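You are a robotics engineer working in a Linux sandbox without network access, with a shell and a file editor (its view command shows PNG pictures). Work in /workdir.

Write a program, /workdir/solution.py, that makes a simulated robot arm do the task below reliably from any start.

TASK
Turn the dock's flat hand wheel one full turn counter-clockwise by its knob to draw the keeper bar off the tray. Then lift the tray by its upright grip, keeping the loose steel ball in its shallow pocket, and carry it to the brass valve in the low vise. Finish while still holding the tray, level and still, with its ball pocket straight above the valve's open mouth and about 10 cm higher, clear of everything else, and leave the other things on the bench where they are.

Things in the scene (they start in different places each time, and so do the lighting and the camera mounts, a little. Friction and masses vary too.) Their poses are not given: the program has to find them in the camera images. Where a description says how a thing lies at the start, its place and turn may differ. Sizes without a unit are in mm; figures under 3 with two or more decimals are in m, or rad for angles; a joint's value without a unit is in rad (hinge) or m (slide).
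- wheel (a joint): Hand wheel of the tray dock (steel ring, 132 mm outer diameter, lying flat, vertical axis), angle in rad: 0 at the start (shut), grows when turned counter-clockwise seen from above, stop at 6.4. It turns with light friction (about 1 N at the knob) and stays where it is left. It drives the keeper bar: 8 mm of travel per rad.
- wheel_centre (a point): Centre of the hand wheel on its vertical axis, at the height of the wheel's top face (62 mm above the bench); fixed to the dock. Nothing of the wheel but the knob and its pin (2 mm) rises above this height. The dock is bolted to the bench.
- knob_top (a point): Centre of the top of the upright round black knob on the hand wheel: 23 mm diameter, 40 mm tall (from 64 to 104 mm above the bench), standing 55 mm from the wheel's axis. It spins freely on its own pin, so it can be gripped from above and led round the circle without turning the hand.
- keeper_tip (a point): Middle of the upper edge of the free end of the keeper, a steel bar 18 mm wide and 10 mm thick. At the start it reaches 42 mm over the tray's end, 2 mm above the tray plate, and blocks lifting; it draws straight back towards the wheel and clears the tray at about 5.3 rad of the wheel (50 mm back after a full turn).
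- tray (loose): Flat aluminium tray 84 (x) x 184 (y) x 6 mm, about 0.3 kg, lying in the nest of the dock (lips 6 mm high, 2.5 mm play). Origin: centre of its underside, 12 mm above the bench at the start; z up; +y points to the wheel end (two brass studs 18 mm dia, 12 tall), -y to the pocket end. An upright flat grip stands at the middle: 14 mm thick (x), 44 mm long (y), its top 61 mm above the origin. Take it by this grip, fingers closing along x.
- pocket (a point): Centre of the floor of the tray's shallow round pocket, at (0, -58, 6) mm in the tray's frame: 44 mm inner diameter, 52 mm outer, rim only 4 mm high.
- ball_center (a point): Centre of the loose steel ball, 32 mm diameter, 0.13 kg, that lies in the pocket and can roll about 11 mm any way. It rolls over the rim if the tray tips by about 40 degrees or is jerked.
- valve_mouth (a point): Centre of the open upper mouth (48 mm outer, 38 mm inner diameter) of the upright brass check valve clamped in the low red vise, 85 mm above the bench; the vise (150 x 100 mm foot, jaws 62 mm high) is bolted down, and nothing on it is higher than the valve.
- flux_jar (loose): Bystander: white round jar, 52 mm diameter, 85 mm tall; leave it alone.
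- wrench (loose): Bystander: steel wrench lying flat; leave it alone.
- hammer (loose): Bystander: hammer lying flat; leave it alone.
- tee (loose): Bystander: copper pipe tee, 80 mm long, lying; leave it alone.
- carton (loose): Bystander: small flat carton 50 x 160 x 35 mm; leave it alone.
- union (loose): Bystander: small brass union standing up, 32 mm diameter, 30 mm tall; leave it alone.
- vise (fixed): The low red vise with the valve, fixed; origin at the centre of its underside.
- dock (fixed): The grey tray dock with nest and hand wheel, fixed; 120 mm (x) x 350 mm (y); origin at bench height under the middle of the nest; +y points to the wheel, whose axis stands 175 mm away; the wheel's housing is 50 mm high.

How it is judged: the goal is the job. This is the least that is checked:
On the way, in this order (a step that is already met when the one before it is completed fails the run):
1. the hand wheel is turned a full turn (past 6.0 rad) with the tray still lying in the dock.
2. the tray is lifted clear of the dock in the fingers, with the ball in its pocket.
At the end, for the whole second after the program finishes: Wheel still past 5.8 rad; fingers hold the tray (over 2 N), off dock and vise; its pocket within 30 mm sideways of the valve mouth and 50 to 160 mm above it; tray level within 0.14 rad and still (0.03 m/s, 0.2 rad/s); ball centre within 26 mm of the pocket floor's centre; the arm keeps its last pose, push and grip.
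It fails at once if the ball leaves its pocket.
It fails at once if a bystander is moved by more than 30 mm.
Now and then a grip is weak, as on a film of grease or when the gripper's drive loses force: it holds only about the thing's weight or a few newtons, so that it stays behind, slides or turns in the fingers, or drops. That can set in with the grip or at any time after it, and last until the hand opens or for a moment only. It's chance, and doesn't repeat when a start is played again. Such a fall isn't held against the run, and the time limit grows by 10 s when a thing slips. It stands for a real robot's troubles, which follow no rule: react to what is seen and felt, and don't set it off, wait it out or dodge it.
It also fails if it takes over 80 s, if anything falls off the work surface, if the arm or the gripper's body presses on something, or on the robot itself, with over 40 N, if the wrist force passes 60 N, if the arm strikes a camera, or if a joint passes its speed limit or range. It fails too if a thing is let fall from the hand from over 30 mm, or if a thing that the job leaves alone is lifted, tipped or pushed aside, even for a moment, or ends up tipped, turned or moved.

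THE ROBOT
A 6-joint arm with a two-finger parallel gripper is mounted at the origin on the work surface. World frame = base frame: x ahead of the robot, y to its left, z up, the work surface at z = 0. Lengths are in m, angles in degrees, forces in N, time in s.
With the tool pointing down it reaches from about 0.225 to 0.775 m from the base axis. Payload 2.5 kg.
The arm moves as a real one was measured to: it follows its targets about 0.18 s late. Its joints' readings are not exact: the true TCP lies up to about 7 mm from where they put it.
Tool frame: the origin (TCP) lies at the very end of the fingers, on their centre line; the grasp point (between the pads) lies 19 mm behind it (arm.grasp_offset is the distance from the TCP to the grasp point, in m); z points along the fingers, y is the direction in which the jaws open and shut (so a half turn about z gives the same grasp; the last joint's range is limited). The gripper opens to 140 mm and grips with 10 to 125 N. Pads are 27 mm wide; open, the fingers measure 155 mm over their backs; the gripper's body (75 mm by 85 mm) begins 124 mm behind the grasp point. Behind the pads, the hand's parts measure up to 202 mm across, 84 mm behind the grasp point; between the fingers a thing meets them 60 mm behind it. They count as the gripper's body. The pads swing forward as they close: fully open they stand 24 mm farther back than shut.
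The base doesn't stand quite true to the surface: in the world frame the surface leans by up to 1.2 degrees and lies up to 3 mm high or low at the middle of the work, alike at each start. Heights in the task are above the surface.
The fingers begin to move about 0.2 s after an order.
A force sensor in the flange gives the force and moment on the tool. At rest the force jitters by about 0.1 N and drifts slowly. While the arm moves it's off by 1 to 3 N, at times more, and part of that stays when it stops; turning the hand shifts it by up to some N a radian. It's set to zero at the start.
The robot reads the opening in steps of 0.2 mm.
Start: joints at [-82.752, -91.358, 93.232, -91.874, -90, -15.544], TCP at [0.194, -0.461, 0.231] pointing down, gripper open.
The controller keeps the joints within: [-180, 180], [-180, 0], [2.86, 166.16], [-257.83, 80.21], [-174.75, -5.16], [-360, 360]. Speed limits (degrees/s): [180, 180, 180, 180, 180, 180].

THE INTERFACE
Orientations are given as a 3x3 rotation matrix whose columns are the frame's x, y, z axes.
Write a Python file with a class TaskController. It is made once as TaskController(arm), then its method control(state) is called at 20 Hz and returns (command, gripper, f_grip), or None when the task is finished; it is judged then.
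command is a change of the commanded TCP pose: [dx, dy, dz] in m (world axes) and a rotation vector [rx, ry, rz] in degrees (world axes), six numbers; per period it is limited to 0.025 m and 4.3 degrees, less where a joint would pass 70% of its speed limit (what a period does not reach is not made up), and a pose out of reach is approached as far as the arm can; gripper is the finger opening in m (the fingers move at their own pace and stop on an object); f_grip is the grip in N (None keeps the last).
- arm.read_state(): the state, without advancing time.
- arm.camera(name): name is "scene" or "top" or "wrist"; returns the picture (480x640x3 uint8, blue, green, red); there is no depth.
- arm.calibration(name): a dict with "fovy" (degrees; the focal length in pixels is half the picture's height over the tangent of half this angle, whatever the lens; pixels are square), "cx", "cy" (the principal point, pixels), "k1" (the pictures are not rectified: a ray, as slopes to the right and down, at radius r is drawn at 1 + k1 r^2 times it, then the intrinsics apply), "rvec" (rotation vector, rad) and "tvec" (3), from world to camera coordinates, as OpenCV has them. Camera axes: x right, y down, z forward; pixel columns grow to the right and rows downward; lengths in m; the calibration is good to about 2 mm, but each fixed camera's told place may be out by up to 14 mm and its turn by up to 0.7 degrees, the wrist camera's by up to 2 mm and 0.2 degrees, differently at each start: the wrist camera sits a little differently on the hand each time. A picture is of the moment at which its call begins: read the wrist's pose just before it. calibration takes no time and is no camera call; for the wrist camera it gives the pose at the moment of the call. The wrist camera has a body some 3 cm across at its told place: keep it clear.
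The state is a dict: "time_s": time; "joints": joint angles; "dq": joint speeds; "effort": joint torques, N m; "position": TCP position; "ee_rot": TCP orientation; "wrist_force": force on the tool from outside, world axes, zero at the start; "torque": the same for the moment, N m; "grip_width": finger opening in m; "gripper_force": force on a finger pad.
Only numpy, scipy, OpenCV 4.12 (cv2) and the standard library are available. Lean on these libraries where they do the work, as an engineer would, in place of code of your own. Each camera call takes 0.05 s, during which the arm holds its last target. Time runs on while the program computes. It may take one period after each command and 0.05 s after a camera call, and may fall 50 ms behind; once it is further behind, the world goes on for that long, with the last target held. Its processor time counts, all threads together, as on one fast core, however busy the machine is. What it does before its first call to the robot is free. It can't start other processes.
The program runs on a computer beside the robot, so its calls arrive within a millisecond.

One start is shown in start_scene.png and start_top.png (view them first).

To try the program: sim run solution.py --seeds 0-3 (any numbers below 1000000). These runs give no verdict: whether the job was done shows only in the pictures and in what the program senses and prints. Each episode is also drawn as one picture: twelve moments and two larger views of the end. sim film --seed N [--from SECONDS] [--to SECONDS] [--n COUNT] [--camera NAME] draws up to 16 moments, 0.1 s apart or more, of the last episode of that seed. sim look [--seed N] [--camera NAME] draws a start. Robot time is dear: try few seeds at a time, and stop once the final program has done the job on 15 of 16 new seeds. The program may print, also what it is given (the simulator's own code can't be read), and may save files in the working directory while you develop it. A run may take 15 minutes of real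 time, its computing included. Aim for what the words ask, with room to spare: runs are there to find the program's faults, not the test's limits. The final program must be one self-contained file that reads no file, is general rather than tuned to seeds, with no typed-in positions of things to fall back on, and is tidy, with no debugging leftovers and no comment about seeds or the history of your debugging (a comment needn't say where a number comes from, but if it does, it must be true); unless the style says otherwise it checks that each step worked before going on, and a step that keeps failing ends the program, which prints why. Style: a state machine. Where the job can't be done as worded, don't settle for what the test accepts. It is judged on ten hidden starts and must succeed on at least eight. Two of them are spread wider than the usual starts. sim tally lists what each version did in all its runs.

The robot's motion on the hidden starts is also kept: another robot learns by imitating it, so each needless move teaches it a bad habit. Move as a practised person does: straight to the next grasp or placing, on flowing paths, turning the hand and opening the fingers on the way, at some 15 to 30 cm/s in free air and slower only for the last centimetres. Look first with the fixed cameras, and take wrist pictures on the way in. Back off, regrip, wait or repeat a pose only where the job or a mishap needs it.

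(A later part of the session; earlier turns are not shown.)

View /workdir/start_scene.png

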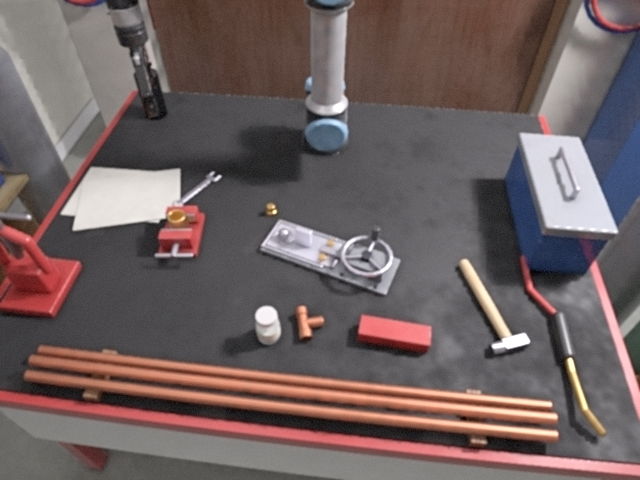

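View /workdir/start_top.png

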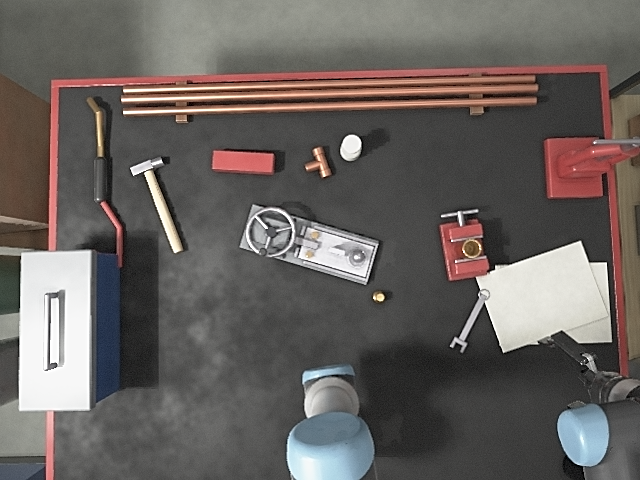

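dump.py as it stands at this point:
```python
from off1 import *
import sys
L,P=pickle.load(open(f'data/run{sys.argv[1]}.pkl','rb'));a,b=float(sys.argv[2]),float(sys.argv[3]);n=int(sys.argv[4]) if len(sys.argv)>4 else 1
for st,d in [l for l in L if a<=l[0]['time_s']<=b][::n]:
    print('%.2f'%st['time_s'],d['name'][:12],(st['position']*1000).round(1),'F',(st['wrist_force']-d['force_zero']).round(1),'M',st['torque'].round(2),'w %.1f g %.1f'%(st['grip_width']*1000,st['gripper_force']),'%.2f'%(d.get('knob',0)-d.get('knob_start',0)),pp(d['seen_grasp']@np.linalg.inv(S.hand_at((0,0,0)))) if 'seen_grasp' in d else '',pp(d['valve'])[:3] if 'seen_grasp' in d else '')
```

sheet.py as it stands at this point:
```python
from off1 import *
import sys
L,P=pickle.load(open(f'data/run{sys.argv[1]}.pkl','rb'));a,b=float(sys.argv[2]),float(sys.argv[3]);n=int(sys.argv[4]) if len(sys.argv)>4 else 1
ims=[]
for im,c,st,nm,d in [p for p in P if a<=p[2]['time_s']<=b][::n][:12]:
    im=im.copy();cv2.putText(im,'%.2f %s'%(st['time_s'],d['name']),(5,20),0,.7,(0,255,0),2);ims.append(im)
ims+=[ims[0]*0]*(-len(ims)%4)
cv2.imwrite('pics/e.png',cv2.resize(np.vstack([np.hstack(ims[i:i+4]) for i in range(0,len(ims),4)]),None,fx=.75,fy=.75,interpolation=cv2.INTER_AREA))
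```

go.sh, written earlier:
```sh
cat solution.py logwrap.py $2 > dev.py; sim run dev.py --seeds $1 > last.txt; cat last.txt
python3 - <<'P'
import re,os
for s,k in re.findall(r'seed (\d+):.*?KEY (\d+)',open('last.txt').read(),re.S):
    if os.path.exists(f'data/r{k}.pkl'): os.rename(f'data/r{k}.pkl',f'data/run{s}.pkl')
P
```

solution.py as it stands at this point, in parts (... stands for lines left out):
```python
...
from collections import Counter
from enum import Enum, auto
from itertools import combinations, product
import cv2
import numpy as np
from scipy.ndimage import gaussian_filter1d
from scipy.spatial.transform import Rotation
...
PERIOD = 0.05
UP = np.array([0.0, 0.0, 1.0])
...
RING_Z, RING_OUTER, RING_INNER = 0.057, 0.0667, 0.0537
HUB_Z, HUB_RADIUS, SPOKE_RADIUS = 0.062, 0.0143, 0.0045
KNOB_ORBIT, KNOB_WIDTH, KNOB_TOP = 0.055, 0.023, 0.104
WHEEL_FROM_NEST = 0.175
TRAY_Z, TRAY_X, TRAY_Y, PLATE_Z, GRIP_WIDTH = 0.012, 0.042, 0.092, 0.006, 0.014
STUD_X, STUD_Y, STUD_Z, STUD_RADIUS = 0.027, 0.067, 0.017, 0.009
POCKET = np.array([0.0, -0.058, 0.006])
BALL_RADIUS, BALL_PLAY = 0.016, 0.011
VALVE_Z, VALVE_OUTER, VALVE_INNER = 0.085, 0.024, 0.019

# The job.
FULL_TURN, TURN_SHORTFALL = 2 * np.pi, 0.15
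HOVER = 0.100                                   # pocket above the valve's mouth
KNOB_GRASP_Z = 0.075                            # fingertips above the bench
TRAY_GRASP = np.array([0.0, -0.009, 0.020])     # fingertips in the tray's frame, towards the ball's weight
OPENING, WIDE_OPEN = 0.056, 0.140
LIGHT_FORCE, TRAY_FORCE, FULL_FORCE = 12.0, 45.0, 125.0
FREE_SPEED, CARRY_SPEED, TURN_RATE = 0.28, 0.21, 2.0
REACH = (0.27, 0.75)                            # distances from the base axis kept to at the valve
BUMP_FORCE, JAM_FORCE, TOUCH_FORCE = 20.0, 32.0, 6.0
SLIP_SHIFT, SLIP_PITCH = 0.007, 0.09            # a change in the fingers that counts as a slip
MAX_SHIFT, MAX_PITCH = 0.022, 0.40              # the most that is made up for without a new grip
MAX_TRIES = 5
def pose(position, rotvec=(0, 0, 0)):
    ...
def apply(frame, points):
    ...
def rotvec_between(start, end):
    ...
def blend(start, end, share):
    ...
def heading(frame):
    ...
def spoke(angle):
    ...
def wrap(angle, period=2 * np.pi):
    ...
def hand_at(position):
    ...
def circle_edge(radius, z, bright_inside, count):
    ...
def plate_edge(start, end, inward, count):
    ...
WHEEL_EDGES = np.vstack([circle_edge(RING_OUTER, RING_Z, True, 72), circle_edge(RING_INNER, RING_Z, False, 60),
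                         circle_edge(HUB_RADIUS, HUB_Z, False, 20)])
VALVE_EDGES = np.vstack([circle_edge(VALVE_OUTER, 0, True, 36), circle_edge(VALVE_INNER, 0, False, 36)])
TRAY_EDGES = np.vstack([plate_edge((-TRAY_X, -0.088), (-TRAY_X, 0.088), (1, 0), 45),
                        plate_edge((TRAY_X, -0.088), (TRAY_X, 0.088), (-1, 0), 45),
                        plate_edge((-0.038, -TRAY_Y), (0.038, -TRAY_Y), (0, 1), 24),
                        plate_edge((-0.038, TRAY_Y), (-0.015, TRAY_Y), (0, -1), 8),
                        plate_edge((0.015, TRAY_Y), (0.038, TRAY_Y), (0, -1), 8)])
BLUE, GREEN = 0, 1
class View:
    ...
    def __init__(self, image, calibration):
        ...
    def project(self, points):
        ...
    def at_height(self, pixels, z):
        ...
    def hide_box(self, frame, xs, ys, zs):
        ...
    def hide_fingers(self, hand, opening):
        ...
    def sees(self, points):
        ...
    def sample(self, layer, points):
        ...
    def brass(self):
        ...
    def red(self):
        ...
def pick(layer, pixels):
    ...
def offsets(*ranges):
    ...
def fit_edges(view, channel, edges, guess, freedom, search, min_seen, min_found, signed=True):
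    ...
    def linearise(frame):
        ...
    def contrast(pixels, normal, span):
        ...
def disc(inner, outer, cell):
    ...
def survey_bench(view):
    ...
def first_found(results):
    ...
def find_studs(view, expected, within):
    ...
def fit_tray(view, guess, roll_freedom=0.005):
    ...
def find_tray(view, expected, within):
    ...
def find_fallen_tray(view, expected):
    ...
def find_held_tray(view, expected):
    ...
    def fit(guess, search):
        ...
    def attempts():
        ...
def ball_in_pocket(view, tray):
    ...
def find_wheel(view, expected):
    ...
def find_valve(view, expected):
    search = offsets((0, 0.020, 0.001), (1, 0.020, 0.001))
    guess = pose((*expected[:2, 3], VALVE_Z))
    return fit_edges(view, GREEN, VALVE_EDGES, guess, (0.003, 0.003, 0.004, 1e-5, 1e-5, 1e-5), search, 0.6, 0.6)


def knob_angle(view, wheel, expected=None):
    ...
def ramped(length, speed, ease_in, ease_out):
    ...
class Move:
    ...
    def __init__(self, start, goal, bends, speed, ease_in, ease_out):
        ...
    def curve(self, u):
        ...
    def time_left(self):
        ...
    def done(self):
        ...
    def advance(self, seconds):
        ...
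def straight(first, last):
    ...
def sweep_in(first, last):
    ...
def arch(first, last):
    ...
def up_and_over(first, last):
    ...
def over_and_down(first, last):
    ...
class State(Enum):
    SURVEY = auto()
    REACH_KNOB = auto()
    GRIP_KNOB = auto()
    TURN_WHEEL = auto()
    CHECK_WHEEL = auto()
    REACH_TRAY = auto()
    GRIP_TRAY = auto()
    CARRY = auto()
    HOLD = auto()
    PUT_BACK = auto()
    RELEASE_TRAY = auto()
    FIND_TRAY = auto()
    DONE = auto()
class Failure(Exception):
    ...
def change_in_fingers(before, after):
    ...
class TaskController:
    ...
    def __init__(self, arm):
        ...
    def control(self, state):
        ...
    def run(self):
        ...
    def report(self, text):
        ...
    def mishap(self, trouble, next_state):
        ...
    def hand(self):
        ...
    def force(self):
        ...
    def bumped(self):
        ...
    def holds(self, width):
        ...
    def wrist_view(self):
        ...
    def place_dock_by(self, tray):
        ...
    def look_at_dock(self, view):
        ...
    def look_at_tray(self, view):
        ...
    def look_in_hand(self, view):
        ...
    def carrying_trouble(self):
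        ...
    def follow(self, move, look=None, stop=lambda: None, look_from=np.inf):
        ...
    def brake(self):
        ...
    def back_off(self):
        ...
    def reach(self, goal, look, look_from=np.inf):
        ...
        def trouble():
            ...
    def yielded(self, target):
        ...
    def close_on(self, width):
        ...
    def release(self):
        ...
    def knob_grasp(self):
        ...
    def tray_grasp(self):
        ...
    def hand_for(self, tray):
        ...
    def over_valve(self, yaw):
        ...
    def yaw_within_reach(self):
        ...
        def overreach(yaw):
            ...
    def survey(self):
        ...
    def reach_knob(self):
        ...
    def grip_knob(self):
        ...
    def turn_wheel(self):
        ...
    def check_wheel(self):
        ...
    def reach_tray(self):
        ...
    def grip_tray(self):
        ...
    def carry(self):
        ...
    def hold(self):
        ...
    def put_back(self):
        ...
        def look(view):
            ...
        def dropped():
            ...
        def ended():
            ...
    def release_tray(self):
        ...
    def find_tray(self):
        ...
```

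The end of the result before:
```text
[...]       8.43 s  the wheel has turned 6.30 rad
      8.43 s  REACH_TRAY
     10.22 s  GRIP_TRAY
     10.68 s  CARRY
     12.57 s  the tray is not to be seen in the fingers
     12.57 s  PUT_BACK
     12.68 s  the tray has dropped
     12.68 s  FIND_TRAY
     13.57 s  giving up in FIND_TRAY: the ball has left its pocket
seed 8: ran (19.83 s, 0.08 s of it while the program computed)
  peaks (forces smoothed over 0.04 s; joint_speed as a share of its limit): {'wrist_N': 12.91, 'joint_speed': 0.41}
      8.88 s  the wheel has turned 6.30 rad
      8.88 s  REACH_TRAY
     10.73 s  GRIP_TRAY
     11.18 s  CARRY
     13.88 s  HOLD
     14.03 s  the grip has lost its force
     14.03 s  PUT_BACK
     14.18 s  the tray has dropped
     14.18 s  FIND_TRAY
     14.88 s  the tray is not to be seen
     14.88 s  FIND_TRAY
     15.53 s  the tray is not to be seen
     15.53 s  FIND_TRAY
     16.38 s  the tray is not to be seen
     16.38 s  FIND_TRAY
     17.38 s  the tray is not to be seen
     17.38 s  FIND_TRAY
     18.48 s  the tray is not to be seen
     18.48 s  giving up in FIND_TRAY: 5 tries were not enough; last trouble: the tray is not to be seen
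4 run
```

```bash
cd /workdir; python3 dump.py 6 11.7 12.8; python3 dump.py 8 13 14.3;  python3 sheet.py 6 11.9 14; cp pics/e.png pics/e0.png;python3 sheet.py 7 12.0 14; cp pics/e.png pics/e1.png; python3 sheet.py 8 13.5 19; python3 - <<'E'
import cv2,numpy as np
cv2.imwrite('pics/e.png',np.vstack([cv2.imread(f'pics/e{k}.png') for k in('0','1','')]))
E
```

View /workdir/pics/e.png

```text
11.72 CARRY [591.3 -72.7 105.1] F [ 1.5  0.7 -3.7] M [-0.02 -0.19 -0.03] w 12.8 g 44.7 6.27 [ 0.1  8.  22.5 -0.9 -0.  -0.1] [ 619.7 -267.6   85. ]
11.78 CARRY [591.9 -74.1 113.8] F [ 0.3  0.2 -5.2] M [ 0.13 -0.05 -0.03] w 12.8 g 44.7 6.27 [ 0.1  8.  22.5 -0.9 -0.  -0.1] [ 619.7 -267.6   85. ]
11.82 CARRY [592.8 -76.3 123.1] F [ 0.8  0.3 -5. ] M [ 0.1  -0.08 -0.03] w 12.8 g 44.7 6.27 [ 0.1  8.  22.5 -0.9 -0.  -0.1] [ 619.7 -267.6   85. ]
11.88 CARRY [594.1 -79.2 132.9] F [ 0.   1.2 -4.1] M [ 0.13 -0.08 -0.02] w 12.8 g 44.7 6.27 [ 0.   8.3 20.5 -0.4 -0.  -0. ] [ 619.7 -267.6   85. ]
11.97 CARRY [598.1 -87.9 152.2] F [-0.5 -1.3 -3.2] M [-0.1  -0.16 -0.04] w 12.8 g 44.7 6.27 [ 0.   8.3 20.5 -0.4 -0.  -0. ] [ 619.7 -267.6   85. ]
12.03 CARRY [600.2 -92.6 160. ] F [-0.4  1.5 -5. ] M [ 0.21 -0.03 -0.05] w 12.8 g 44.7 6.27 [ 0.   8.3 20.5 -0.4 -0.  -0. ] [ 619.7 -267.6   85. ]
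12.07 CARRY [602.7 -98.7 167.1] F [-1.1  0.6 -4.3] M [ 0.1  -0.07 -0.04] w 12.8 g 44.7 6.27 [ 0.   8.3 20.5 -0.4 -0.  -0. ] [ 619.7 -267.6   85. ]
12.12 CARRY [ 605.8 -105.8  173.7] F [-0.6  1.5 -3.6] M [ 0.28  0.01 -0.05] w 12.8 g 44.7 6.27 [-0.2  8.3 21.2 -0.2 -0.   0.1] [ 619.7 -267.6   85. ]
12.22 CARRY [ 612.9 -122.   184. ] F [0.2 0.1 0.6] M [-0.14 -0.13 -0.02] w 14.1 g 0.0 6.27 [-0.2  8.3 21.2 -0.2 -0.   0.1] [ 619.7 -267.6   85. ]
12.28 CARRY [ 616.1 -129.4  187.6] F [-0.   0.  -0.1] M [ 0.01 -0.05 -0.04] w 14.1 g 0.0 6.27 [-0.2  8.3 21.2 -0.2 -0.   0.1] [ 619.7 -267.6   85. ]
12.32 CARRY [ 619.4 -137.2  190.5] F [ 1.  -0.   0.2] M [-0.04 -0.06 -0.03] w 14.1 g 0.0 6.27 [-0.2  8.3 21.2 -0.2 -0.   0.1] [ 619.7 -267.6   85. ]
12.38 CARRY [ 622.8 -145.   192.7] F [ 0.3  0.8 -0.2] M [-0.06 -0.06 -0.02] w 14.1 g 0.0 6.27 [-0.2  8.3 21.2 -0.2 -0.   0.1] [ 619.7 -267.6   85. ]
12.47 CARRY [ 629.3 -160.3  195.7] F [ 0.1 -0.1 -0.6] M [-0.2  -0.11 -0.  ] w 14.1 g 0.0 6.27 [-0.2  8.3 21.2 -0.2 -0.   0.1] [ 619.7 -267.6   85. ]
12.53 CARRY [ 631.8 -166.4  196.6] F [ 0.6  0.9 -0.8] M [-0.09 -0.09 -0.03] w 14.1 g 0.0 6.27 [-0.2  8.3 21.2 -0.2 -0.   0.1] [ 619.7 -267.6   85. ]
12.57 CARRY [ 634.2 -172.2  197.4] F [-0.3  0.2 -0.4] M [-0.08 -0.1  -0.04] w 14.1 g 0.0 6.27 [-0.2  8.3 21.2 -0.2 -0.   0.1] [ 619.7 -267.6   85. ]
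12.62 PUT_BACK [ 636.4 -177.3  197.9] F [ 0.8 -0.8 -0.7] M [-0.15 -0.12 -0.03] w 14.1 g 0.0 6.27 [-0.2  8.3 21.2 -0.2 -0.   0.1] [ 619.7 -267.6   85. ]
12.72 FIND_TRAY [ 639.5 -184.7  198.7] F [-0.5 -0.6 -0.3] M [-0.21 -0.19 -0.03] w 14.1 g 0.0 6.27 [-0.2  8.3 21.2 -0.2 -0.   0.1] [ 619.7 -267.6   85. ]
12.78 FIND_TRAY [ 639.7 -185.3  198.7] F [ 0.7 -1.7 -0.6] M [-0.32 -0.15 -0.03] w 14.1 g 0.0 6.27 [-0.2  8.3 21.2 -0.2 -0.   0.1] [ 619.7 -267.6   85. ]
13.03 CARRY [507.1 -52.9 195.3] F [ 0.6  0.2 -6.4] M [-0.02 -0.04  0.1 ] w 13.0 g 43.7 6.30 [-1.4 -9.9 21.2  2.   0.   0.3] [ 519.1 -167.4   85. ]
13.08 CARRY [510.4 -60.9 196.1] F [-0.   0.3 -5. ] M [-0.02 -0.03  0.09] w 13.0 g 43.7 6.30 [-1.3 -9.6 20.2  0.9  0.   0.3] [ 520.  -174.    85.2]
13.18 CARRY [516.6 -76.1 197.3] F [ 0.3 -0.9 -5.7] M [-0.22 -0.09  0.1 ] w 13.0 g 43.7 6.30 [-1.3 -9.6 20.2  0.9  0.   0.3] [ 520.  -174.    85.2]
13.23 CARRY [519.1 -82.4 197.6] F [-0.4  0.2 -6.1] M [ 0.06 -0.02  0.07] w 13.0 g 43.7 6.30 [-1.3 -9.6 20.2  0.9  0.   0.3] [ 520.  -174.    85.2]
13.28 CARRY [521.5 -88.8 197.9] F [ 0.   2.6 -4.7] M [-0.02 -0.06  0.11] w 13.0 g 43.7 6.30 [-1.3 -9.6 20.2  0.9  0.   0.3] [ 520.  -174.    85.2]
13.33 CARRY [523.9 -95.  198.1] F [ 0.7  1.2 -5.7] M [-0.03 -0.05  0.08] w 13.0 g 43.7 6.30 [-1.  -9.6 18.8 -0.5  0.  -0. ] [ 520.  -174.    85.2]
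13.43 CARRY [ 527.9 -106.1  198.4] F [ 0.2 -0.4 -4.7] M [-0.16 -0.09  0.07] w 13.0 g 43.7 6.30 [-1.  -9.6 18.8 -0.5  0.  -0. ] [ 520.  -174.    85.2]
13.48 CARRY [ 529.4 -110.3  198.5] F [-0.7 -0.4 -4.9] M [-0.04 -0.03  0.07] w 13.0 g 43.7 6.30 [-1.  -9.6 18.8 -0.5  0.  -0. ] [ 520.  -174.    85.2]
13.53 CARRY [ 530.8 -114.   198.6] F [ 1.1 -0.9 -0.6] M [-0.05 -0.03  0.09] w 14.1 g 0.1 6.30 [-1.  -9.6 18.8 -0.5  0.  -0. ] [ 520.  -174.    85.2]
13.58 CARRY [ 532.2 -117.3  198.9] F [ 0.4  0.5 -0.1] M [-0.03 -0.06  0.09] w 14.3 g 0.0 6.30 [-2.4 -8.9 24.4 -1.8  0.  -0.3] [ 520.  -174.    85.2]
13.68 CARRY [ 533.9 -122.1  199.1] F [ 0.2  0.6 -0.5] M [-0.04 -0.04  0.08] w 14.3 g 0.0 6.30 [-2.4 -8.9 24.4 -1.8  0.  -0.3] [ 520.  -174.    85.2]
13.73 CARRY [ 534.5 -123.7  199.1] F [-0.7  0.5 -0.5] M [-0.01 -0.01  0.08] w 14.3 g 0.0 6.30 [-2.4 -8.9 24.4 -1.8  0.  -0.3] [ 520.  -174.    85.2]
13.78 CARRY [ 534.9 -124.9  199.1] F [0.5 2.8 0.8] M [ 0.48 -0.08  0.09] w 14.3 g 0.6 6.30 [-2.4 -8.9 24.4 -1.8  0.  -0.3] [ 520.  -174.    85.2]
13.83 CARRY [ 535.2 -125.8  199.1] F [ 0.6  0.7 -0.4] M [-0.03 -0.03  0.08] w 14.3 g 0.0 6.30 [-2.4 -8.9 24.4 -1.8  0.  -0.3] [ 520.  -174.    85.2]
13.88 HOLD [ 535.4 -126.4  199.1] F [ 0.2  0.3 -0.3] M [-0.02 -0.02  0.09] w 14.3 g 0.0 6.30 [-2.4 -8.9 24.4 -1.8  0.  -0.3] [ 520.  -174.    85.2]
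13.93 HOLD [ 535.6 -126.8  199.1] F [ 0.3  1.  -0.1] M [-0.01 -0.03  0.08] w 14.3 g 0.0 6.30 [-2.4 -8.9 24.4 -1.8  0.  -0.3] [ 520.  -174.    85.2]
13.98 HOLD [ 535.7 -127.1  199.1] F [ 0.1  0.3 -0.2] M [ 0.   -0.01  0.08] w 14.3 g 0.0 6.30 [-2.4 -8.9 24.4 -1.8  0.  -0.3] [ 520.  -174.    85.2]
14.03 PUT_BACK [ 535.7 -127.3  199.1] F [-0.1  0.8 -0.4] M [-0.03 -0.02  0.08] w 14.3 g 0.0 6.30 [-2.4 -8.9 24.4 -1.8  0.  -0.3] [ 520.  -174.    85.2]
14.18 FIND_TRAY [ 535.8 -127.5  199.1] F [ 0.3  0.8 -0.4] M [ 0.01 -0.02  0.09] w 14.3 g 0.0 6.30 [-2.4 -8.9 24.4 -1.8  0.  -0.3] [ 520.  -174.    85.2]
14.23 FIND_TRAY [ 535.8 -127.5  199.1] F [ 0.1  0.7 -0.5] M [-0.01 -0.01  0.08] w 14.3 g 0.0 6.30 [-2.4 -8.9 24.4 -1.8  0.  -0.3] [ 520.  -174.    85.2]
14.28 FIND_TRAY [ 535.8 -127.4  199.1] F [ 0.4  0.7 -0.2] M [-0.02 -0.02  0.09] w 14.3 g 0.0 6.30 [-2.4 -8.9 24.4 -1.8  0.  -0.3] [ 520.  -174.    85.2]
```

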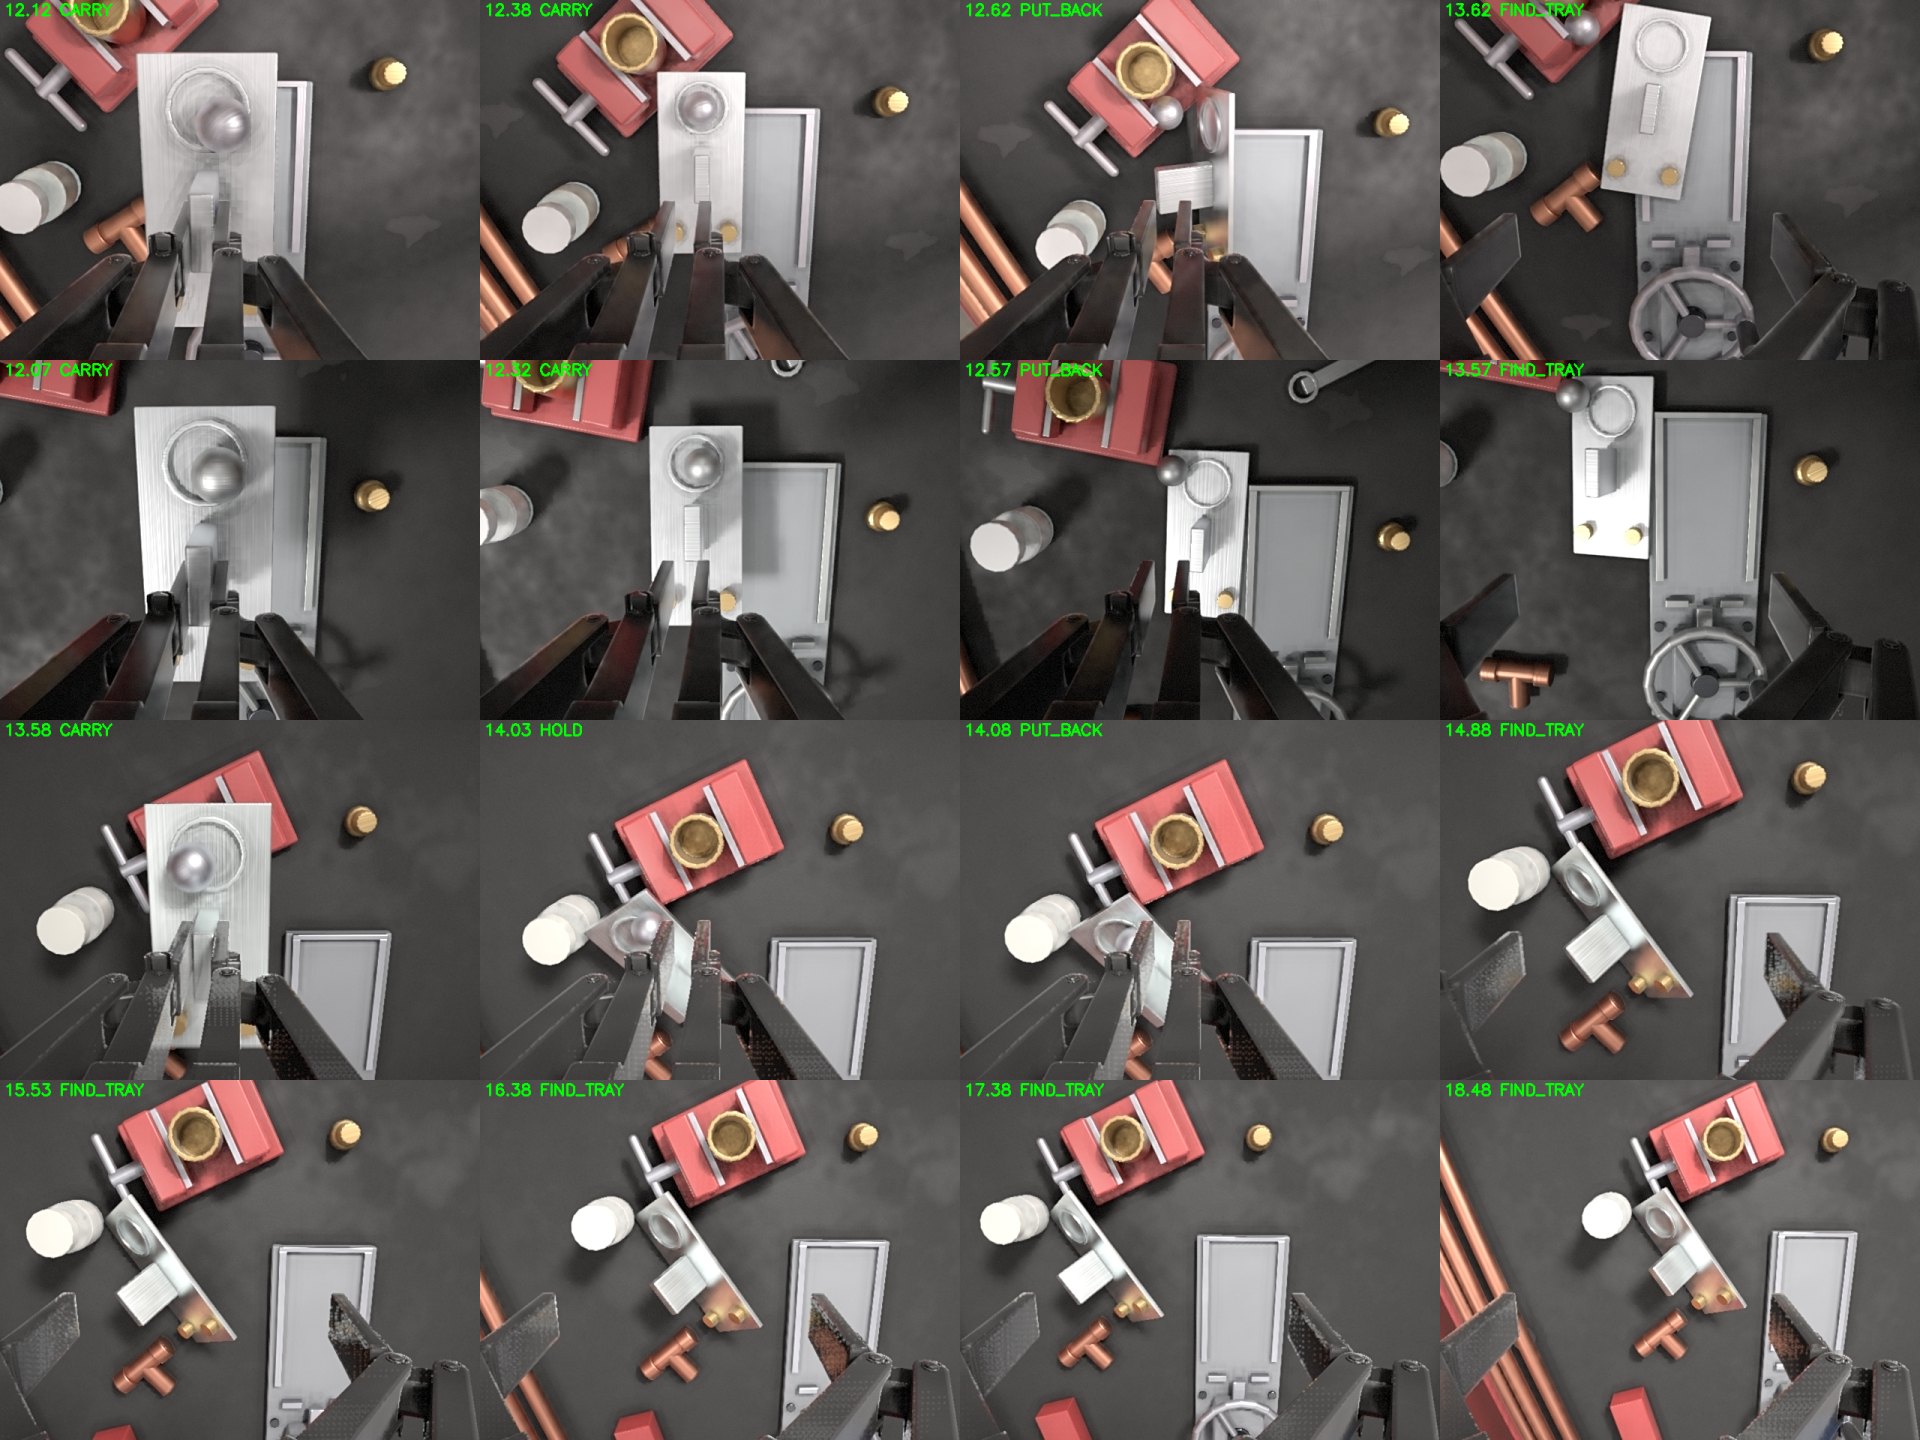

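```bash
cd /workdir; sed -i 's/0.085, 0.024, 0.019$/0.085, 0.024, 0.0195/; s/search, 0.6, 0.6)/search, 0.6, 0.5)/' solution.py
cat > tamper.py <<'E'

_MODES={'471447':(.0138,.012,20,99),'843366':(.0139,.012,20,23),'868897':(.0137,.016,20,99),'808620':(0,-.009,30,0)}
def _tamper(s,r,st):
    if r is None: return r
    wid,y,n0,n1=_MODES[s.key];c,w,f=r;s.n=getattr(s,'n',Counter());s.n[s.name]+=1;n=s.n['CARRY']+s.n['PUT_BACK']
    TRAY_GRASP[1]=y if s.tries[State.RELEASE_TRAY]+s.tries[State.FIND_TRAY]==0 else -.009
    if s.tries[State.GRIP_TRAY]==1 and s.name in('CARRY','PUT_BACK','HOLD') and n0<n<n1+(n1==99)*999: w=wid
    if wid==0 and s.tries[State.GRIP_TRAY]==1 and n==n0: s.slips=3
    return c,w,f
TaskController.tamper=_tamper
E
bash go.sh 5-8 tamper.py | grep -vE "KEY|printed|drawn|KNOB|WHEEL|SURVEY"
```

```text
seed 5: ran (23.92 s, 0.07 s of it while the program computed)
  peaks (forces smoothed over 0.04 s; joint_speed as a share of its limit): {'wrist_N': 11.47, 'joint_speed': 0.38}
      8.78 s  the wheel has turned 6.29 rad
      8.78 s  REACH_TRAY
     10.57 s  GRIP_TRAY
     11.03 s  CARRY
     13.22 s  the grip has lost its force
     13.22 s  PUT_BACK
     13.22 s  the tray slipped by 8 mm and 12 degrees
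     14.68 s  the tray slipped by 4 mm and 8 degrees
     15.18 s  the tray slipped by 16 mm and 7 degrees
     15.43 s  the tray slipped by 7 mm and 8 degrees
     15.68 s  RELEASE_TRAY
     16.02 s  REACH_TRAY
     16.48 s  GRIP_TRAY
     16.93 s  CARRY
     17.07 s  the tray slipped by 10 mm and 4 degrees
     17.32 s  the tray does not stay put in the fingers
     17.32 s  PUT_BACK
     17.82 s  RELEASE_TRAY
     18.18 s  REACH_TRAY
     18.52 s  GRIP_TRAY
     18.98 s  CARRY
     22.23 s  HOLD
     22.57 s  done: pocket 99 mm above the valve, 1 mm aside, tilt 1.4 degrees
seed 6: ran (14.88 s, 0.08 s of it while the program computed)
  peaks (forces smoothed over 0.04 s; joint_speed as a share of its limit): {'wrist_N': 9.29, 'joint_speed': 0.39}
      8.48 s  the wheel has turned 6.27 rad
      8.48 s  REACH_TRAY
     10.28 s  GRIP_TRAY
     10.73 s  CARRY
     13.18 s  HOLD
     13.53 s  done: pocket 95 mm above the valve, 3 mm aside, tilt 3.3 degrees
seed 7: ran (15.17 s, 0.07 s of it while the program computed)
  peaks (forces smoothed over 0.04 s; joint_speed as a share of its limit): {'wrist_N': 18.34, 'joint_speed': 0.41}
      8.43 s  the wheel has turned 6.30 rad
      8.43 s  REACH_TRAY
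     10.22 s  GRIP_TRAY
     10.68 s  CARRY
     13.47 s  HOLD
     13.82 s  done: pocket 98 mm above the valve, 1 mm aside, tilt 0.6 degrees
seed 8: ran (20.93 s, 0.08 s of it while the program computed)
  peaks (forces smoothed over 0.04 s; joint_speed as a share of its limit): {'wrist_N': 12.91, 'joint_speed': 0.41}
      8.88 s  the wheel has turned 6.30 rad
      8.88 s  REACH_TRAY
     10.73 s  GRIP_TRAY
     11.18 s  CARRY
     13.23 s  the tray does not stay put in the fingers
     13.23 s  PUT_BACK
     15.48 s  RELEASE_TRAY
     15.83 s  REACH_TRAY
     16.08 s  GRIP_TRAY
     16.53 s  CARRY
     19.23 s  HOLD
     19.58 s  done: pocket 99 mm above the valve, 1 mm aside, tilt 1.0 degrees
4 run
```

```bash
cd /workdir; python3 dump.py 5 12.3 19.3 3; python3 dump.py 8 14.6 16.6 2; python3 sheet.py 5 12.6 18.6 2
```

View /workdir/pics/e.png

```text
12.32 CARRY [541.7  39.3 152.1] F [-1.5  2.5 -4.7] M [ 0.22 -0.16 -0.05] w 13.0 g 44.5 6.29 [ 0.1 11.6 20.6  0.7  0.  -0. ] [ 569.1 -322.    85. ]
12.53 CARRY [547.9   3.  172.1] F [ 0.2 -1.3 -5.4] M [-0.24 -0.24 -0.02] w 13.8 g 6.4 6.29 [-0.2 11.5 21.8  1.2  0.   0.1] [ 569.1 -322.    85. ]
12.68 CARRY [552.7 -25.4 181.1] F [ 0.   1.  -5.7] M [ 0.1  -0.19 -0.04] w 13.8 g 5.6 6.29 [ 0.  10.  22.6 -0.   0.   0.1] [ 569.1 -322.    85. ]
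12.88 CARRY [559.6 -65.8 189. ] F [-0.3  1.6 -6.3] M [ 0.14 -0.19 -0.02] w 13.8 g 5.5 6.29 [ 0.  10.  22.6 -0.   0.   0.1] [ 569.1 -322.    85. ]
13.07 CARRY [ 566.6 -107.1  193.6] F [-0.5  1.3 -5.2] M [ 0.13 -0.08 -0.03] w 13.8 g 5.5 6.29 [ 0.2  9.  22.1 -2.5  0.   0. ] [ 569.1 -322.    85. ]
13.22 PUT_BACK [ 571.6 -136.7  195.8] F [-0.3  0.4 -6.6] M [-0.11 -0.27 -0.03] w 13.8 g 5.3 6.29 [  0.3   4.6  23.  -11.5   0.   -0. ] [ 569.1 -322.    85. ]
13.43 PUT_BACK [ 574.4 -155.   196.9] F [ 0.1 -0.3 -5.5] M [-0.13 -0.2  -0.04] w 13.8 g 5.3 6.29 [  0.2   3.7  23.2 -13.3   0.    0.1] [ 569.1 -322.    85. ]
13.62 PUT_BACK [ 573.7 -152.   197. ] F [ 0.1 -1.  -5.8] M [-0.2  -0.25 -0.07] w 13.8 g 5.3 6.29 [  0.2   3.7  23.2 -13.3   0.    0.1] [ 569.1 -322.    85. ]
13.82 PUT_BACK [ 569.4 -128.2  196.8] F [ 0.  -1.8 -5.8] M [-0.33 -0.18 -0.06] w 13.8 g 5.3 6.29 [  0.2   3.6  23.6 -13.    0.    0.1] [ 569.1 -322.    85. ]
14.03 PUT_BACK [562.4 -89.5 195.3] F [-0.2  1.5 -6.1] M [ 0.38 -0.17 -0.07] w 13.8 g 5.3 6.29 [  0.2   3.4  23.4 -13.1   0.    0.1] [ 569.1 -322.    85. ]
14.18 PUT_BACK [556.9 -60.1 192.7] F [-0.6  1.6 -4.9] M [ 0.22 -0.31 -0.01] w 13.8 g 5.2 6.29 [  0.1   1.7  25.4 -15.1  -0.    0.2] [ 569.1 -322.    85. ]
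14.38 PUT_BACK [549.2 -20.  186. ] F [ 1.  -0.2 -6.3] M [ 0.38 -0.36 -0.02] w 13.8 g 5.2 6.29 [  0.1   1.7  25.4 -15.1  -0.    0.2] [ 569.1 -322.    85. ]
14.57 PUT_BACK [541.6  17.8 172. ] F [ 1.3 -0.4 -3.9] M [ 0.49 -0.4   0.  ] w 13.8 g 5.1 6.29 [ -0.3  -1.3  28.1 -20.   -0.    0.3] [ 569.1 -322.    85. ]
14.78 PUT_BACK [534.9  47.2 145.8] F [ 0.2  2.9 -7.4] M [ 1.2  -0.38 -0.01] w 13.8 g 4.9 6.29 [ -0.3  -4.3  30.4 -27.6  -0.    0.3] [ 569.1 -322.    85. ]
14.93 PUT_BACK [531.8  59.1 121.9] F [ 1.1  1.6 -6.2] M [ 1.2  -0.53  0.01] w 13.8 g 4.8 6.29 [ -0.   -3.1  35.2 -32.4  -0.    0.3] [ 569.1 -322.    85. ]
15.12 PUT_BACK [529.4  65.8  90.2] F [ 0.4  2.3 -6.8] M [ 1.32 -0.6   0.04] w 13.8 g 4.7 6.29 [ -0.   -3.1  35.2 -32.4  -0.    0.3] [ 569.1 -322.    85. ]
15.32 PUT_BACK [528.9  68.1  68.1] F [ 0.8  1.6 -5.8] M [ 0.97 -0.55  0.08] w 13.8 g 4.8 6.29 [  0.   12.6  37.8 -39.3  -0.    0.3] [ 569.1 -322.    85. ]
15.53 PUT_BACK [531.1  75.1  56.8] F [ 0.   2.6 -5.8] M [ 0.99 -0.59  0.07] w 13.8 g 4.6 6.29 [  0.1   7.7  32.4 -31.1   0.    0.2] [ 569.1 -322.    85. ]
15.68 RELEASE_TRAY [532.4  77.1  53.2] F [-2.5 -0.3  9.4] M [-0.95  0.93 -0.23] w 13.8 g 6.2 6.29 [  0.1   7.7  32.4 -31.1   0.    0.2] [ 569.1 -322.    85. ]
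15.82 RELEASE_TRAY [532.1  77.2  53. ] F [ 0.5  1.8 -5.9] M [ 1.24 -0.64  0.08] w 13.8 g 4.8 6.29 [  0.1   7.7  32.4 -31.1   0.    0.2] [ 569.1 -322.    85. ]
15.97 RELEASE_TRAY [532.1  76.8  54. ] F [ 0.4  1.8 -1.7] M [ 0.79 -0.38  0.06] w 36.2 g 0.0 6.29 [  0.1   7.7  32.4 -31.1   0.    0.2] [ 569.1 -322.    85. ]
16.18 REACH_TRAY [532.1  76.7  54.1] F [ 0.5  2.7 -2.4] M [ 0.86 -0.43  0.08] w 55.9 g 0.0 6.29 [  0.1   7.7  32.4 -31.1   0.    0.2] [ 569.1 -322.    85. ]
16.38 REACH_TRAY [530.3  73.4  50.2] F [ 0.9  3.7 -1.4] M [ 0.73 -0.39  0.05] w 55.9 g 0.0 6.29 [  0.1   7.7  32.4 -31.1   0.    0.2] [ 569.1 -322.    85. ]
16.52 GRIP_TRAY [527.6  68.1  44.4] F [ 0.1  1.4 -0.6] M [ 0.21 -0.26  0.01] w 55.9 g 0.0 6.29 [ 0. -9. 20.  0.  0.  0.] [ 569.1 -322.    85. ]
16.68 GRIP_TRAY [526.1  63.   41.3] F [0. 0. 0.] M [-0.15 -0.14 -0.  ] w 55.9 g 0.0 6.29 [ 0. -9. 20.  0.  0.  0.] [ 569.1 -322.    85. ]
16.82 GRIP_TRAY [526.4  62.3  41.2] F [-0.3  0.5  0.8] M [-0.13 -0.12 -0.06] w 21.3 g 0.0 6.29 [ 0. -9. 20.  0.  0.  0.] [ 569.1 -322.    85. ]
16.98 CARRY [526.5  62.4  41.2] F [-0.5  1.2  3. ] M [-0.06  0.08 -0.05] w 12.8 g 44.3 6.29 [ 0. -9. 20.  0.  0.  0.] [ 569.1 -322.    85. ]
17.18 CARRY [526.5  62.4  41.6] F [ 1.   1.  -1.8] M [-0.28 -0.27 -0.02] w 10.8 g 122.4 6.29 [  0.3 -19.3  20.6  -4.    0.   -0.1] [ 569.1 -322.    85. ]
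17.32 PUT_BACK [526.1  62.4  42.1] F [ 0.3  1.4 -4.3] M [-0.16 -0.1  -0.04] w 10.8 g 122.1 6.29 [  0.2 -19.4  20.9  -4.   -0.    0. ] [ 569.1 -322.    85. ]
17.52 PUT_BACK [526.   62.2  42.8] F [ 0.4  1.  -4.4] M [-0.12 -0.11 -0.06] w 10.8 g 122.1 6.29 [  0.2 -19.5  21.3  -3.4  -0.    0. ] [ 569.1 -322.    85. ]
17.73 PUT_BACK [524.2  56.7  42.7] F [ 0.9  1.3 -4.6] M [-0.06 -0.17 -0.06] w 10.8 g 122.1 6.29 [  0.2 -19.5  21.3  -3.4  -0.    0. ] [ 569.1 -322.    85. ]
17.88 RELEASE_TRAY [523.1  53.1  42.3] F [ 0.7  0.9 -5.2] M [-0.06 -0.15 -0.01] w 10.8 g 122.1 6.29 [  0.2 -19.5  21.3  -3.4  -0.    0. ] [ 569.1 -322.    85. ]
18.02 RELEASE_TRAY [522.8  52.1  42.2] F [ 1.2  1.7 -4.6] M [-0.03 -0.18 -0.03] w 10.8 g 122.1 6.29 [  0.2 -19.5  21.3  -3.4  -0.    0. ] [ 569.1 -322.    85. ]
18.18 REACH_TRAY [523.   51.8  42.5] F [0.5 1.3 0.1] M [ 0.   -0.17 -0.03] w 45.6 g 0.0 6.29 [  0.2 -19.5  21.3  -3.4  -0.    0. ] [ 569.1 -322.    85. ]
18.38 REACH_TRAY [523.3  52.5  42.1] F [0.4 1.8 0.5] M [-0.   -0.15 -0.03] w 55.9 g 0.0 6.29 [  0.2 -19.5  21.3  -3.4  -0.    0. ] [ 569.1 -322.    85. ]
18.52 GRIP_TRAY [524.7  58.1  38. ] F [ 1.2 -0.1 -0.2] M [-0.13 -0.17 -0.09] w 55.9 g 0.0 6.29 [ 0. -9. 20.  0.  0.  0.] [ 569.1 -322.    85. ]
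18.68 GRIP_TRAY [525.4  61.2  35.8] F [-0.1  0.5  0.6] M [-0.14 -0.11 -0.07] w 55.9 g 0.0 6.29 [ 0. -9. 20.  0.  0.  0.] [ 569.1 -322.    85. ]
18.82 GRIP_TRAY [525.7  62.   35.4] F [-0.3 -0.1 -0.2] M [-0.15 -0.15 -0.07] w 33.6 g 0.0 6.29 [ 0. -9. 20.  0.  0.  0.] [ 569.1 -322.    85. ]
18.98 CARRY [525.8  62.1  35.4] F [-0.2 -0.2  2.1] M [-0.12 -0.06 -0.09] w 13.6 g 12.5 6.29 [ 0. -9. 20.  0.  0.  0.] [ 569.1 -322.    85. ]
19.12 CARRY [525.9  62.1  35.5] F [ 0.3 -0.4  1.2] M [-0.23 -0.21 -0.07] w 12.8 g 44.8 6.29 [ 0.4 -9.8 21.9  1.9 -0.  -0.1] [ 569.1 -322.    85. ]
14.63 PUT_BACK [459.9  58.1 126.7] F [-0.4  0.2 -5. ] M [-0.03  0.06  0.07] w 13.0 g 43.7 6.30 [-1.3 -9.6 20.6  0.1  0.  -0. ] [ 520.6 -173.5   78.9]
14.78 PUT_BACK [457.   64.5  98.4] F [ 0.4  1.7 -7.6] M [-0.05  0.1   0.08] w 13.0 g 43.7 6.30 [ -1.4 -10.1  20.8   0.2   0.    0.1] [ 520.6 -173.5   78.9]
14.88 PUT_BACK [456.1  66.5  82.7] F [-0.5 -0.6 -6.9] M [-0.08 -0.03  0.07] w 13.0 g 43.7 6.30 [ -1.4 -10.1  20.8   0.2   0.    0.1] [ 520.6 -173.5   78.9]
15.03 PUT_BACK [455.1  67.9  61.7] F [-0.2 -0.  -5.2] M [-0.07  0.01  0.08] w 13.0 g 43.7 6.30 [-1.2 -9.4 21.6  0.   0.  -0. ] [ 520.6 -173.5   78.9]
15.13 PUT_BACK [454.9  68.3  52.1] F [ 0.5  0.6 -5.1] M [-0.07 -0.02  0.09] w 13.0 g 43.7 6.30 [-1.2 -9.4 21.6  0.   0.  -0. ] [ 520.6 -173.5   78.9]
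15.28 PUT_BACK [454.8  68.7  42.1] F [ 0.8  0.8 -5.6] M [-0.07 -0.01  0.08] w 13.0 g 43.7 6.30 [-0.9 -9.1 21.2  0.4  0.  -0.1] [ 520.6 -173.5   78.9]
15.38 PUT_BACK [454.9  68.9  38.6] F [ 0.3  0.6 -5.6] M [-0.06 -0.02  0.06] w 13.0 g 43.7 6.30 [-0.9 -9.1 21.2  0.4  0.  -0.1] [ 520.6 -173.5   78.9]
15.48 RELEASE_TRAY [455.   69.   36.6] F [ 0.   0.6 -5. ] M [-0.08 -0.02  0.06] w 13.0 g 43.7 6.30 [-0.9 -9.1 21.2  0.4  0.  -0.1] [ 520.6 -173.5   78.9]
15.58 RELEASE_TRAY [455.1  69.1  35.7] F [ 0.   0.5 -4.8] M [-0.07 -0.01  0.07] w 13.0 g 43.7 6.30 [-0.9 -9.1 21.2  0.4  0.  -0.1] [ 520.6 -173.5   78.9]
15.68 RELEASE_TRAY [455.2  69.1  35.4] F [ 0.1  0.5 -5.1] M [-0.06 -0.02  0.08] w 13.0 g 43.7 6.30 [-0.9 -9.1 21.2  0.4  0.  -0.1] [ 520.6 -173.5   78.9]
15.78 RELEASE_TRAY [455.5  69.1  35.6] F [ 0.2 -0.5  0.2] M [-0.04  0.    0.09] w 35.3 g 0.0 6.30 [-0.9 -9.1 21.2  0.4  0.  -0.1] [ 520.6 -173.5   78.9]
15.93 REACH_TRAY [455.6  69.1  35.6] F [0.1 0.1 0.2] M [-0.05  0.01  0.07] w 55.9 g 0.0 6.30 [-0.9 -9.1 21.2  0.4  0.  -0.1] [ 520.6 -173.5   78.9]
16.03 REACH_TRAY [455.6  69.1  35.5] F [ 0.2 -0.3  0. ] M [-0.07  0.01  0.07] w 55.9 g 0.0 6.30 [-0.9 -9.1 21.2  0.4  0.  -0.1] [ 520.6 -173.5   78.9]
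16.13 GRIP_TRAY [455.7  69.4  34.9] F [ 0.  -0.4 -0.2] M [-0.03 -0.01  0.05] w 55.9 g 0.0 6.30 [ 0. -9. 20.  0.  0.  0.] [ 520.6 -173.5   78.9]
16.23 GRIP_TRAY [455.8  69.5  34.5] F [-0.1 -0.6  0.1] M [-0.03 -0.01  0.05] w 55.9 g 0.0 6.30 [ 0. -9. 20.  0.  0.  0.] [ 520.6 -173.5   78.9]
16.33 GRIP_TRAY [455.8  69.6  34.4] F [0.2 0.3 0.1] M [-0.02 -0.02  0.07] w 46.1 g 0.0 6.30 [ 0. -9. 20.  0.  0.  0.] [ 520.6 -173.5   78.9]
16.43 GRIP_TRAY [455.8  69.6  34.3] F [-0.2  0.1 -0.2] M [-0.03 -0.01  0.06] w 21.3 g 0.0 6.30 [ 0. -9. 20.  0.  0.  0.] [ 520.6 -173.5   78.9]
16.53 CARRY [455.9  69.6  34.3] F [-0.6  0.4  1.2] M [-0.02  0.1   0.09] w 13.8 g 11.9 6.30 [ 0. -9. 20.  0.  0.  0.] [ 520.6 -173.5   78.9]
```

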